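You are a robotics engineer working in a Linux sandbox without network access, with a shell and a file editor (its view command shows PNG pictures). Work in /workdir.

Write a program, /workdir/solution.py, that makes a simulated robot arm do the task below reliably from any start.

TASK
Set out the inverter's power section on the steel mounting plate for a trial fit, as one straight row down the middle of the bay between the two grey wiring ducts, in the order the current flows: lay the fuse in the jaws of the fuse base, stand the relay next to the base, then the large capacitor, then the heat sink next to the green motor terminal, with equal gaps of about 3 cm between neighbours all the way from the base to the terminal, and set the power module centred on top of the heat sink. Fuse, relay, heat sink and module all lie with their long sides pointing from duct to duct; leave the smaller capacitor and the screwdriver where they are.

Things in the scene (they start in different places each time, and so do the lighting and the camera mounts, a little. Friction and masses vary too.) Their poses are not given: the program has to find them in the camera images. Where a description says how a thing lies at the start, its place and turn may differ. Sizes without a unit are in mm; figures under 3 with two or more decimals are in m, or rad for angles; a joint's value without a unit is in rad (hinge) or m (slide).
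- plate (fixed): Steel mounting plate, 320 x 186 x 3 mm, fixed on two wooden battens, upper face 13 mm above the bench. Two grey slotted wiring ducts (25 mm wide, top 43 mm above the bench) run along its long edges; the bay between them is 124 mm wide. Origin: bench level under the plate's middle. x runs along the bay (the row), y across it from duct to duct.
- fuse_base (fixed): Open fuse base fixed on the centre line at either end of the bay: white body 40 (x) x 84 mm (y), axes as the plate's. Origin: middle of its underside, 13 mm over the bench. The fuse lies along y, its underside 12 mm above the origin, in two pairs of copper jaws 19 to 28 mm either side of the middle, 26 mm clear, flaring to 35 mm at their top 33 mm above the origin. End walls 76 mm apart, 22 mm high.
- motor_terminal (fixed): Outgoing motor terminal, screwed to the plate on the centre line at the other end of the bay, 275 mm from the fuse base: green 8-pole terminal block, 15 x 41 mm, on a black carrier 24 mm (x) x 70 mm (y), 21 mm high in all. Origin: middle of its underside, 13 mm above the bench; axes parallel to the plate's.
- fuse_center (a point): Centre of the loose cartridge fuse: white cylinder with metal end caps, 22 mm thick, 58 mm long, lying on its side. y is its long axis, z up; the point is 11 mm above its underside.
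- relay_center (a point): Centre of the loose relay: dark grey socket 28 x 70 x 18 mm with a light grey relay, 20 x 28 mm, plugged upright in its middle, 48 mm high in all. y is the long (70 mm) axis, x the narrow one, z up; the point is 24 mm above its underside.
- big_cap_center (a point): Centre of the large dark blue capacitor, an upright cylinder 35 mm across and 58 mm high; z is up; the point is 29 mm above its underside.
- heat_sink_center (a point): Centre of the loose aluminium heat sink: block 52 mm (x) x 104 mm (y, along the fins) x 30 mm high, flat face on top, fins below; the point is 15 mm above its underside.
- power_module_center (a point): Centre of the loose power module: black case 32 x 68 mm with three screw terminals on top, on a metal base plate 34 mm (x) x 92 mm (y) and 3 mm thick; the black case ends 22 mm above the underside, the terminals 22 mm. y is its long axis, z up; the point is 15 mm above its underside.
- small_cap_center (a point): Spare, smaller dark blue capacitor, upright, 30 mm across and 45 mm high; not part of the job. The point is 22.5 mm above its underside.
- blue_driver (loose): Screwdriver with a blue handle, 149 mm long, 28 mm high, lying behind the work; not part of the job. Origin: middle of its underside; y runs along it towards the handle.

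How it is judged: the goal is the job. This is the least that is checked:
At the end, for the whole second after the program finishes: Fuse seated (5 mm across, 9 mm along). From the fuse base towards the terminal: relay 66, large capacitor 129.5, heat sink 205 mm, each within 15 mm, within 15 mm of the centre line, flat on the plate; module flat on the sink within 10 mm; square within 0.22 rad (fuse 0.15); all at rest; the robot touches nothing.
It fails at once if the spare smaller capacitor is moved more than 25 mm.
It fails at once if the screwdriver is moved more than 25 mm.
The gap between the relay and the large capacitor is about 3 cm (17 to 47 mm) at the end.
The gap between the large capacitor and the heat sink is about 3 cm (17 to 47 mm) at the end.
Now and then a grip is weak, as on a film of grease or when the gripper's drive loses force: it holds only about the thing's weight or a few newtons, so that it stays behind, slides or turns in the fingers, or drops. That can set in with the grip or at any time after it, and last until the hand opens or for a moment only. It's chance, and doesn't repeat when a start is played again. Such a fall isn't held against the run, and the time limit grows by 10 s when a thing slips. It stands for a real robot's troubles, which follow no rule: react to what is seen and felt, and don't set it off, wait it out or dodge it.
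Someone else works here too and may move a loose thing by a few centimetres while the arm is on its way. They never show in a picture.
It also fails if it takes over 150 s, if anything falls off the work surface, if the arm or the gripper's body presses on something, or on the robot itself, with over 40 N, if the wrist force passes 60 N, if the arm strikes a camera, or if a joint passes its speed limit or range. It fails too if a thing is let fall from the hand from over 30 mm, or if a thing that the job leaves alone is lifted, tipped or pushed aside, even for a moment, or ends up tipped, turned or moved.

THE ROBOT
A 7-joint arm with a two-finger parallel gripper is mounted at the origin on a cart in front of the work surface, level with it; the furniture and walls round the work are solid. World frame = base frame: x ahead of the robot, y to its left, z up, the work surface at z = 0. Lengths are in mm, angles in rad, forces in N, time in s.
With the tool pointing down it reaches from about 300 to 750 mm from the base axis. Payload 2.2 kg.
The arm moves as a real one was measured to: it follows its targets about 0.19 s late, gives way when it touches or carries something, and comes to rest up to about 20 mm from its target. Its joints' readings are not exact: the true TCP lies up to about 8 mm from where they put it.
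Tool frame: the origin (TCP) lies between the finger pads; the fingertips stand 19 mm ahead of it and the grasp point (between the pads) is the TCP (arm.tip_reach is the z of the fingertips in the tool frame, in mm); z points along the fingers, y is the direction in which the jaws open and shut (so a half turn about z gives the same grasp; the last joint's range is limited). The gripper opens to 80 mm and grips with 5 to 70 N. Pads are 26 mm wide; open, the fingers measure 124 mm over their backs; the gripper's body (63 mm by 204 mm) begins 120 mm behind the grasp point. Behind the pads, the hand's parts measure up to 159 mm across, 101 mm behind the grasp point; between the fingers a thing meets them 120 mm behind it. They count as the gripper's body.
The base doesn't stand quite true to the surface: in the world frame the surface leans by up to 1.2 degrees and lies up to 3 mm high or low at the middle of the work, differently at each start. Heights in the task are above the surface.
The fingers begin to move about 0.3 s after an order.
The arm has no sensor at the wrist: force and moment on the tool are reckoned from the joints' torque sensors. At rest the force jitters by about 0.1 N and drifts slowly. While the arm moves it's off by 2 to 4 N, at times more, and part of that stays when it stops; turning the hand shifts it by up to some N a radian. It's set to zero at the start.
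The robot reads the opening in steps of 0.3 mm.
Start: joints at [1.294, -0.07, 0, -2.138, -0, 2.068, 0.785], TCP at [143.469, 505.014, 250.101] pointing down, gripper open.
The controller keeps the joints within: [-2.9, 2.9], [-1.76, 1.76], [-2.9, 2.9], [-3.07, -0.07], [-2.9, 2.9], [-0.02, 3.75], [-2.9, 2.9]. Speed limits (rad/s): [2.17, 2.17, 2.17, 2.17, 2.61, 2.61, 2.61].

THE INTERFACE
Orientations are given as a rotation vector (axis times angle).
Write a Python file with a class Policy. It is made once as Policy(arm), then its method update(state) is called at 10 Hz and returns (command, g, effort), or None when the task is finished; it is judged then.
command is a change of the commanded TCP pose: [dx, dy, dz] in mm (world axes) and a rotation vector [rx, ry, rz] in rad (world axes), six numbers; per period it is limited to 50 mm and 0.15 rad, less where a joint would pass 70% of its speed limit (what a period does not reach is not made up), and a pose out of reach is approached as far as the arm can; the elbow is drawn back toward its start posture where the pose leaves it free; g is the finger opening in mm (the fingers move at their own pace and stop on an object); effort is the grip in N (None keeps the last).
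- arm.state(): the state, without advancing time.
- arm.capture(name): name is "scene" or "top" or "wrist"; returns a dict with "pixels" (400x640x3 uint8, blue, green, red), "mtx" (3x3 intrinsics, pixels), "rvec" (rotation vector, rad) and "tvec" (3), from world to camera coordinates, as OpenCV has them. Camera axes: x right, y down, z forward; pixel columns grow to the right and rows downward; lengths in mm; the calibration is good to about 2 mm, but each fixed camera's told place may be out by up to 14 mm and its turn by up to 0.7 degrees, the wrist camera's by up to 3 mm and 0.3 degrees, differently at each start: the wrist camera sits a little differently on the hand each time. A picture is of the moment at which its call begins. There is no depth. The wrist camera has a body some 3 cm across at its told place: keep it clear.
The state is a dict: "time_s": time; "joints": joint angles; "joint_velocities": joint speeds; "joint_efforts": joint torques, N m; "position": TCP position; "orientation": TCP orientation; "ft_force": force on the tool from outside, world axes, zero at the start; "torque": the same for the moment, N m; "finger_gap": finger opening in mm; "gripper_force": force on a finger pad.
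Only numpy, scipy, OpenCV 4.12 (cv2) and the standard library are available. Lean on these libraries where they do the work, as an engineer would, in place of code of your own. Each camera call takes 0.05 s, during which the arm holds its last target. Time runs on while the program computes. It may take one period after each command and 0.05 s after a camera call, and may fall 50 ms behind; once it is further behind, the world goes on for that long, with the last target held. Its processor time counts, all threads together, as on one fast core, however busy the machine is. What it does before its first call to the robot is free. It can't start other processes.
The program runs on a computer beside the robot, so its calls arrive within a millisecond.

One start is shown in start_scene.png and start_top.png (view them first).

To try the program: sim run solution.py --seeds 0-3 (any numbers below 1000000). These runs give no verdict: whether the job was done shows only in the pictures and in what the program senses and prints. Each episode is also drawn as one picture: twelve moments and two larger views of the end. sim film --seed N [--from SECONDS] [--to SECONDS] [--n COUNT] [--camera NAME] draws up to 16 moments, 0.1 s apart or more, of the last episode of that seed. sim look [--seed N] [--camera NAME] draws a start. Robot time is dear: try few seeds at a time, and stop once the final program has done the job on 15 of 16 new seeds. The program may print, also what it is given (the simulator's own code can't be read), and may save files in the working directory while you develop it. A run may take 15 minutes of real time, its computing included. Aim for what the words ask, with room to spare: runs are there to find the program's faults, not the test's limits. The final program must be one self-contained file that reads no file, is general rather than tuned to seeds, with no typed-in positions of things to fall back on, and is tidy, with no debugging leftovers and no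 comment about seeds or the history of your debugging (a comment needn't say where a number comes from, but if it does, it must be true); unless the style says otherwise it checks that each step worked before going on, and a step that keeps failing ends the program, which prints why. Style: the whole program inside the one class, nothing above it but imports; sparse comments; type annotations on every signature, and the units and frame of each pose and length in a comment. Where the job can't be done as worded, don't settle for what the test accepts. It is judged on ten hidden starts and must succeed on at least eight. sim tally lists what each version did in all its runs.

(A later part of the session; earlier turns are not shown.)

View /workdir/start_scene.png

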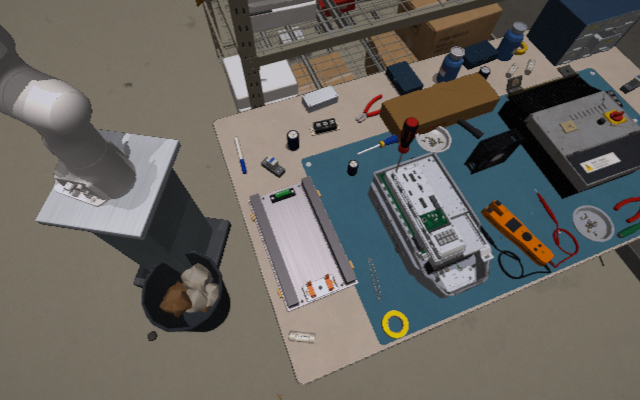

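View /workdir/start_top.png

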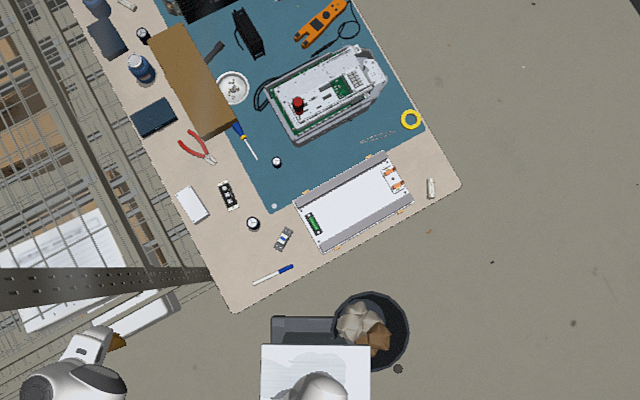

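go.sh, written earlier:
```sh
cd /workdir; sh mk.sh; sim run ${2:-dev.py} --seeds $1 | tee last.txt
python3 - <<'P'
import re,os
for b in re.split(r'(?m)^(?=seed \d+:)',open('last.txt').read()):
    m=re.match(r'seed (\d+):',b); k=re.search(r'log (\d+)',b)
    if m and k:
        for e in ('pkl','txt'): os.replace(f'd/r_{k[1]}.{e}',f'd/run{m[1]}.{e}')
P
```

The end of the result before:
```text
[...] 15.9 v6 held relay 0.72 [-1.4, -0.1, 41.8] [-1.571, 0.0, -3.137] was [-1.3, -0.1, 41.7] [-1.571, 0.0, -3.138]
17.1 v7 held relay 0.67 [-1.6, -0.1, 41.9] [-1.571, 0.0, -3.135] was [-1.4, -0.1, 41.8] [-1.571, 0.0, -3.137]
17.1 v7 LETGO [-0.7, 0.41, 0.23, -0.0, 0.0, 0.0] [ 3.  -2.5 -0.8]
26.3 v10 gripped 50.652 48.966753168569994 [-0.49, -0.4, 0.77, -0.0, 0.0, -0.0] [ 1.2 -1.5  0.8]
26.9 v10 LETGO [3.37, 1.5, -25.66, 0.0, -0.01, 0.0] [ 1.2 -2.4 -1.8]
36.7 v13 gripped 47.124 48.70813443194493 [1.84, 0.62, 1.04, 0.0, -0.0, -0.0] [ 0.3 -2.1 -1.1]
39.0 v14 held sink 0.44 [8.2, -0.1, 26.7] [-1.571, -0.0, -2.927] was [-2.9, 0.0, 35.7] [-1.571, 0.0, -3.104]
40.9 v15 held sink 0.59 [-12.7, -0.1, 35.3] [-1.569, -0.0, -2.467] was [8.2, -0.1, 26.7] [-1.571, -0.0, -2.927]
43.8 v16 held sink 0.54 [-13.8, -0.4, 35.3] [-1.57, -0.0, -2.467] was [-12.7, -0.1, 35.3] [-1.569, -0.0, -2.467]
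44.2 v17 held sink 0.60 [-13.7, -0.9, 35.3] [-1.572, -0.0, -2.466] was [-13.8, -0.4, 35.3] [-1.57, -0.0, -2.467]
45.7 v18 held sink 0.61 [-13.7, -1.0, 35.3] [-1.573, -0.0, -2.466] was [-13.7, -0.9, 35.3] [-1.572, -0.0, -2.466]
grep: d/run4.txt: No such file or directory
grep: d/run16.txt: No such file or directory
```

```bash
cd /workdir; sed -i 's/s.held_gap/s.holding/' src/dev_tail.py; sh go.sh 0,4,16;  grep -hE 'held|gripped|LETGO' d/run0.txt d/run4.txt d/run16.txt | cut -c1-140
```

```text
seed 0: ran (72.29 s, 2.19 s of it while the program computed)
  peaks (forces smoothed over 0.04 s; joint_speed as a share of its limit): {'wrist_N': 6.95, 'joint_speed': 0.39}
  printed:
    log 387989
    Off the goal, along and across the row: fuse -1.9 +1.0 mm +0.01 rad, relay +1.0 +0.5 mm -0.00 rad, sink +0.8 -0.3 mm +0.00 rad, module +0.5 -2.6 mm +0.00 rad, capacitor +0.2 -0.7 mm +0.00 rad
    Done: all five parts are seen in place.
    log 387989
seed 4: ran (88.08 s, 3.62 s of it while the program computed)
  peaks (forces smoothed over 0.04 s; joint_speed as a share of its limit): {'wrist_N': 8.12, 'joint_speed': 0.52}
  printed:
    log 401499
    14 s, fuse: the grip went weak, so it was put back.
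    Off the goal, along and across the row: fuse -2.0 +0.6 mm +0.02 rad, relay +1.1 +0.7 mm +0.01 rad, sink -2.8 -0.1 mm -0.00 rad, module -0.3 -1.5 mm +0.00 rad, capacitor +0.4 +1.9 mm +0.00 rad
    Done: all five parts are seen in place.
    log 401499
seed 16: ran (77.13 s, 1.73 s of it while the program computed)
  peaks (forces smoothed over 0.04 s; joint_speed as a share of its limit): {'wrist_N': 8.52, 'joint_speed': 0.45}; upsets: ['relay was moved 20 mm at 5.4 s']
  printed:
    log 186747
    Off the goal, along and across the row: fuse -0.3 -1.4 mm -0.00 rad, relay -0.7 -1.4 mm +0.00 rad, sink -1.6 -1.8 mm +0.00 rad, module -1.4 -0.7 mm -0.00 rad, capacitor +0.3 +0.6 mm +0.00 rad
    Done: all five parts are seen in place.
    log 186747
seed 0 drawn, picture: /workdir/pics/film_12_0.png
seed 4 drawn, picture: /workdir/pics/film_12_4.png
seed 16 drawn, picture: /workdir/pics/film_12_16.png
3 run
12.4 v4 gripped 19.151999999999997 50.0396185318823 [-1.3, 0.83, -0.25, 0.0, 0.0, -0.0] [ 2.2 -3.7 -1.6]
14.4 v5 held fuse 0.61 [1.1, 0.2, 21.7] [-1.574, -0.007, 3.138] was [1.4, 0.9, 21.7] [-1.573, -0.004, 3.138]
14.9 v6 held fuse 0.65 [1.2, 0.1, 21.8] [-1.575, -0.001, 3.137] was [1.1, 0.2, 21.7] [-1.574, -0.007, 3.138]
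16.5 v7 held fuse 0.66 [1.1, -0.0, 21.7] [-1.575, -0.001, 3.137] was [1.2, 0.1, 21.8] [-1.575, -0.001, 3.137]
16.5 v7 LETGO [-0.67, -0.97, 0.98, -0.0, 0.0, -0.0] [ 1.3 -1.5  0.5]
24.1 v10 gripped 18.9 49.990476965904236 [0.21, 0.43, -0.72, -0.0, -0.0, -0.0] [ 3.2 -3.9 -1.8]
26.8 v11 held relay 0.69 [-1.1, -0.1, 41.4] [-1.573, 0.001, -3.141] was [-0.3, 0.2, 41.3] [-1.572, 0.006, 3.141]
28.1 v12 held relay 0.71 [-1.2, -0.2, 41.5] [-1.573, 0.003, -3.14] was [-1.1, -0.1, 41.4] [-1.573, 0.001, -3.141]
30.0 v13 held relay 0.66 [-1.4, -0.1, 41.6] [-1.572, 0.004, -3.137] was [-1.2, -0.2, 41.5] [-1.573, 0.003, -3.14]
30.0 v13 LETGO [-1.64, 0.09, -0.03, -0.0, 0.0, 0.0] [ 2.8 -0.8 -0.4]
37.3 v16 gripped 50.903999999999996 48.82120705486159 [0.72, -0.31, -0.53, -0.0, -0.0, -0.0] [ 1.2 -1.4 -0.3]
39.6 v17 held sink 0.77 [-0.9, 2.5, 28.0] [1.569, 0.142, 3.129] was [-0.7, 2.4, 28.4] [1.569, 0.149, 3.13]
41.0 v18 held sink 0.86 [-0.7, 2.6, 27.8] [1.569, 0.145, 3.131] was [-0.9, 2.5, 28.0] [1.569, 0.142, 3.129]
42.3 v19 held sink 0.83 [-0.7, 2.6, 27.7] [1.568, 0.143, 3.132] was [-0.7, 2.6, 27.8] [1.569, 0.145, 3.131]
42.3 v19 LETGO [-0.4, 0.7, 0.65, 0.0, 0.0, -0.0] [ 3.3 -2.6 -3.5]
50.4 v22 gripped 30.744 49.963696002960205 [0.26, 0.16, -0.32, 0.0, 0.0, -0.0] [ 3.9 -3.4 -0.5]
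52.6 v23 held module 0.85 [-0.7, -0.4, 23.7] [1.562, -0.023, -3.132] was [-0.2, 0.0, 23.7] [1.568, -0.009, -3.135]
53.5 v24 held module 0.85 [-0.6, -0.6, 23.7] [1.562, -0.034, -3.131] was [-0.7, -0.4, 23.7] [1.562, -0.023, -3.132]
55.2 v25 held module 0.83 [-0.6, -0.3, 23.8] [1.56, -0.021, -3.128] was [-0.6, -0.6, 23.7] [1.562, -0.034, -3.131]
55.2 v25 LETGO [1.41, 0.26, 2.17, 0.0, -0.0, -0.0] [ 1.7 -1.8  0.2]
62.6 v28 gripped 32.004 49.99778866767883 [-0.36, -0.23, 0.26, -0.0, 0.0, -0.0] [ 2.  -1.  -1.5]
65.4 v29 held capacitor 0.75 [-1.2, -0.3, 55.8] [0.347, 0.031, -3.121] was [0.7, -0.3, 48.3] [0.347, 0.006, -3.132]
66.7 v30 held capacitor 0.70 [-1.2, -0.3, 55.9] [0.347, 0.032, -3.122] was [-1.2, -0.3, 55.8] [0.347, 0.031, -3.121]
67.8 v31 held capacitor 0.59 [-1.2, 0.1, 55.9] [0.347, 0.035, -3.129] was [-1.2, -0.3, 55.9] [0.347, 0.032, -3.122]
67.8 v31 LETGO [-0.4, -0.05, -0.2, -0.0, 0.0, 0.0] [ 4.4 -2.6 -0.8]
12.3 v4 gripped 19.151999999999997 49.99266564846039 [1.02, -0.55, -0.8, -0.0, -0.0, 0.0] [2.4 3.5 0.2]
14.1 v4 LETGO [-2.44, 0.84, -1.71, 0.0, 0.01, 0.0] [2.8 2.2 0.6]
23.8 v7 gripped 17.64 49.99711453914642 [-0.47, 0.78, -0.98, 0.0, 0.0, 0.0] [ 1.8  2.  -0.3]
25.7 v8 held fuse 0.47 [0.1, -0.1, 21.1] [1.57, 0.004, -3.133] was [-0.2, 0.9, 21.0] [1.573, 0.003, -3.132]
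26.8 v9 held fuse 0.53 [0.3, -0.2, 21.1] [1.571, 0.004, -3.133] was [0.1, -0.1, 21.1] [1.57, 0.004, -3.133]
28.6 v10 held fuse 0.58 [0.1, -0.3, 21.2] [1.57, 0.0, -3.133] was [0.3, -0.2, 21.1] [1.571, 0.004, -3.133]
28.6 v10 LETGO [2.1, -1.03, 8.05, -0.0, -0.0, 0.0] [-0.   2.4  4.5]
37.4 v13 gripped 18.396 49.999958127737045 [0.7, -0.11, 0.25, -0.0, -0.0, -0.0] [ 4.3  5.3 -0.8]
40.5 v14 held relay 0.74 [-1.4, -0.1, 42.3] [-1.572, -0.001, -3.141] was [-0.5, 0.6, 42.2] [-1.572, -0.008, 3.139]
41.5 v15 held relay 0.76 [-1.5, -0.2, 42.4] [-1.572, 0.001, -3.138] was [-1.4, -0.1, 42.3] [-1.572, -0.001, -3.141]
43.5 v16 held relay 0.74 [-1.7, -0.1, 42.5] [-1.571, -0.0, -3.134] was [-1.5, -0.2, 42.4] [-1.572, 0.001, -3.138]
43.5 v16 LETGO [-1.59, 0.46, 0.24, 0.0, 0.0, 0.0] [ 1.8  3.  -2.2]
51.3 v19 gripped 48.635999999999996 48.550697257742286 [0.4, -1.15, -0.87, -0.0, 0.0, -0.0] [ 2.9  2.1 -4.3]
53.9 v20 held sink 0.71 [-0.8, 4.3, 30.6] [1.564, 0.242, 3.092] was [-0.6, 4.5, 30.9] [1.562, 0.248, 3.093]
55.2 v21 held sink 0.72 [-0.7, 4.3, 30.6] [1.564, 0.242, 3.093] was [-0.8, 4.3, 30.6] [1.564, 0.242, 3.092]
57.2 v22 held sink 0.73 [-0.7, 4.3, 30.3] [1.563, 0.243, 3.091] was [-0.7, 4.3, 30.6] [1.564, 0.242, 3.093]
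57.2 v22 LETGO [-1.65, 1.61, 0.69, 0.0, 0.0, 0.0] [ 1.8  1.9 -1.9]
65.3 v25 gripped 28.98 49.99835282564163 [-0.93, -0.83, -0.79, -0.0, 0.0, -0.0] [2.2 1.1 0. ]
67.4 v26 held module 0.80 [1.4, 0.0, 23.1] [1.57, 0.009, 3.135] was [1.2, 0.1, 23.2] [1.571, 0.006, 3.137]
68.0 v27 held module 0.84 [1.5, 0.0, 23.1] [1.569, 0.009, 3.134] was [1.4, 0.0, 23.1] [1.57, 0.009, 3.135]
69.9 v28 held module 0.78 [1.7, 0.1, 23.0] [1.571, 0.013, 3.133] was [1.5, 0.0, 23.1] [1.569, 0.009, 3.134]
69.9 v28 LETGO [1.2, 0.39, 5.67, 0.0, -0.0, 0.0] [1.2 1.2 3.7]
77.5 v31 gripped 30.491999999999997 50.000278651714325 [-0.35, -1.03, 0.53, -0.0, 0.0, -0.0] [-0.2  2.8  0.9]
80.2 v32 held capacitor 0.72 [0.3, -0.0, 48.6] [0.455, -0.001, 3.134] was [0.7, -0.7, 48.5] [0.455, 0.0, 3.135]
81.6 v33 held capacitor 0.70 [0.2, 0.0, 48.7] [0.455, -0.004, 3.135] was [0.3, -0.0, 48.6] [0.455, -0.001, 3.134]
83.5 v34 held capacitor 0.63 [0.2, 0.1, 48.8] [0.455, -0.005, 3.135] was [0.2, 0.0, 48.7] [0.455, -0.004, 3.135]
83.5 v34 LETGO [-2.45, 1.18, 1.56, -0.0, 0.0, 0.0] [ 1.9  2.9 -1.8]
11.3 v4 gripped 20.412 47.26864228025079 [-1.05, -0.24, 1.76, 0.0, 0.0, 0.0] [-1.9  1.5 -0.9]
15.0 v5 held fuse 0.60 [0.4, 1.3, 28.6] [1.568, 0.0, 3.082] was [-0.3, 6.1, 27.6] [1.566, 0.277, 3.08]
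16.6 v6 held fuse 0.44 [1.0, 0.7, 28.7] [1.566, 0.002, 3.082] was [0.4, 1.3, 28.6] [1.568, 0.0, 3.082]
18.6 v7 held fuse 0.60 [1.1, 0.1, 28.8] [1.565, 0.004, 3.083] was [1.0, 0.7, 28.7] [1.566, 0.002, 3.082]
18.6 v7 LETGO [0.47, -0.39, 3.67, -0.0, -0.0, 0.0] [-3.3 -0.2  3.7]
27.0 v10 gripped 18.144000000000002 49.99696657061577 [0.56, 0.26, 0.16, -0.0, -0.0, 0.0] [1.8 0.7 0.4]
30.2 v11 held relay 0.67 [-1.6, -0.0, 48.1] [1.573, 0.009, 3.121] was [-0.7, -0.3, 42.2] [1.572, 0.01, 3.13]
31.3 v12 held relay 0.69 [-1.7, 0.1, 48.1] [1.572, 0.006, 3.119] was [-1.6, -0.0, 48.1] [1.573, 0.009, 3.121]
33.3 v13 held relay 0.69 [-1.9, -0.1, 48.1] [1.572, -0.002, 3.117] was [-1.7, 0.1, 48.1] [1.572, 0.006, 3.119]
33.3 v13 LETGO [-1.94, 1.24, -0.62, -0.0, 0.0, 0.0] [-1.5 -2.3  0.6]
40.0 v16 gripped 48.38399999999999 49.994518272578716 [0.86, -0.33, 0.3, 0.0, -0.0, -0.0] [-0.4  0.3 -2. ]
42.7 v17 held sink 0.76 [0.3, -0.1, 25.1] [1.57, 0.006, 3.128] was [-0.2, -0.8, 25.3] [1.569, 0.011, 3.13]
44.2 v18 held sink 0.78 [0.2, 0.1, 24.8] [1.57, 0.013, 3.124] was [0.3, -0.1, 25.1] [1.57, 0.006, 3.128]
46.1 v19 held sink 0.70 [0.3, 0.1, 24.8] [1.569, 0.014, 3.125] was [0.2, 0.1, 24.8] [1.57, 0.013, 3.124]
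46.1 v19 LETGO [1.68, -0.18, 2.17, -0.0, -0.01, -0.0] [-2.4  0.8 -1.2]
55.0 v22 gripped 28.476000000000003 48.70151096954942 [-0.97, -0.43, -1.07, -0.0, 0.0, 0.01] [-4.9 -0.  -1.5]
57.5 v23 held module 0.74 [3.1, 4.2, 28.3] [-1.555, -0.275, 3.044] was [2.9, 5.5, 28.2] [-1.552, -0.282, 3.045]
58.2 v24 held module 0.74 [3.1, 3.5, 28.4] [-1.552, -0.299, 3.043] was [3.1, 4.2, 28.3] [-1.555, -0.275, 3.044]
60.0 v25 held module 0.70 [3.0, 3.6, 28.4] [-1.553, -0.311, 3.043] was [3.1, 3.5, 28.4] [-1.552, -0.299, 3.043]
60.0 v25 LETGO [-0.73, 1.29, 1.66, 0.01, 0.0, 0.01] [-1.8 -0.3  0.4]
66.9 v28 gripped 30.491999999999997 49.99357804656029 [-0.52, -0.17, -0.25, -0.0, 0.0, -0.0] [-2.9  1.1  0.7]
69.3 v29 held capacitor 0.68 [0.5, 0.4, 47.9] [0.469, 0.004, 3.133] was [0.6, 0.6, 47.7] [0.469, 0.009, 3.128]
70.7 v30 held capacitor 0.67 [0.4, 0.4, 47.9] [0.47, 0.003, 3.131] was [0.5, 0.4, 47.9] [0.469, 0.004, 3.133]
72.5 v31 held capacitor 0.65 [0.4, 0.5, 48.0] [0.47, 0.004, 3.126] was [0.4, 0.4, 47.9] [0.47, 0.003, 3.131]
72.5 v31 LETGO [-0.66, 1.07, 1.77, 0.0, -0.0, 0.0] [-3.  -0.9 -1.1]
```

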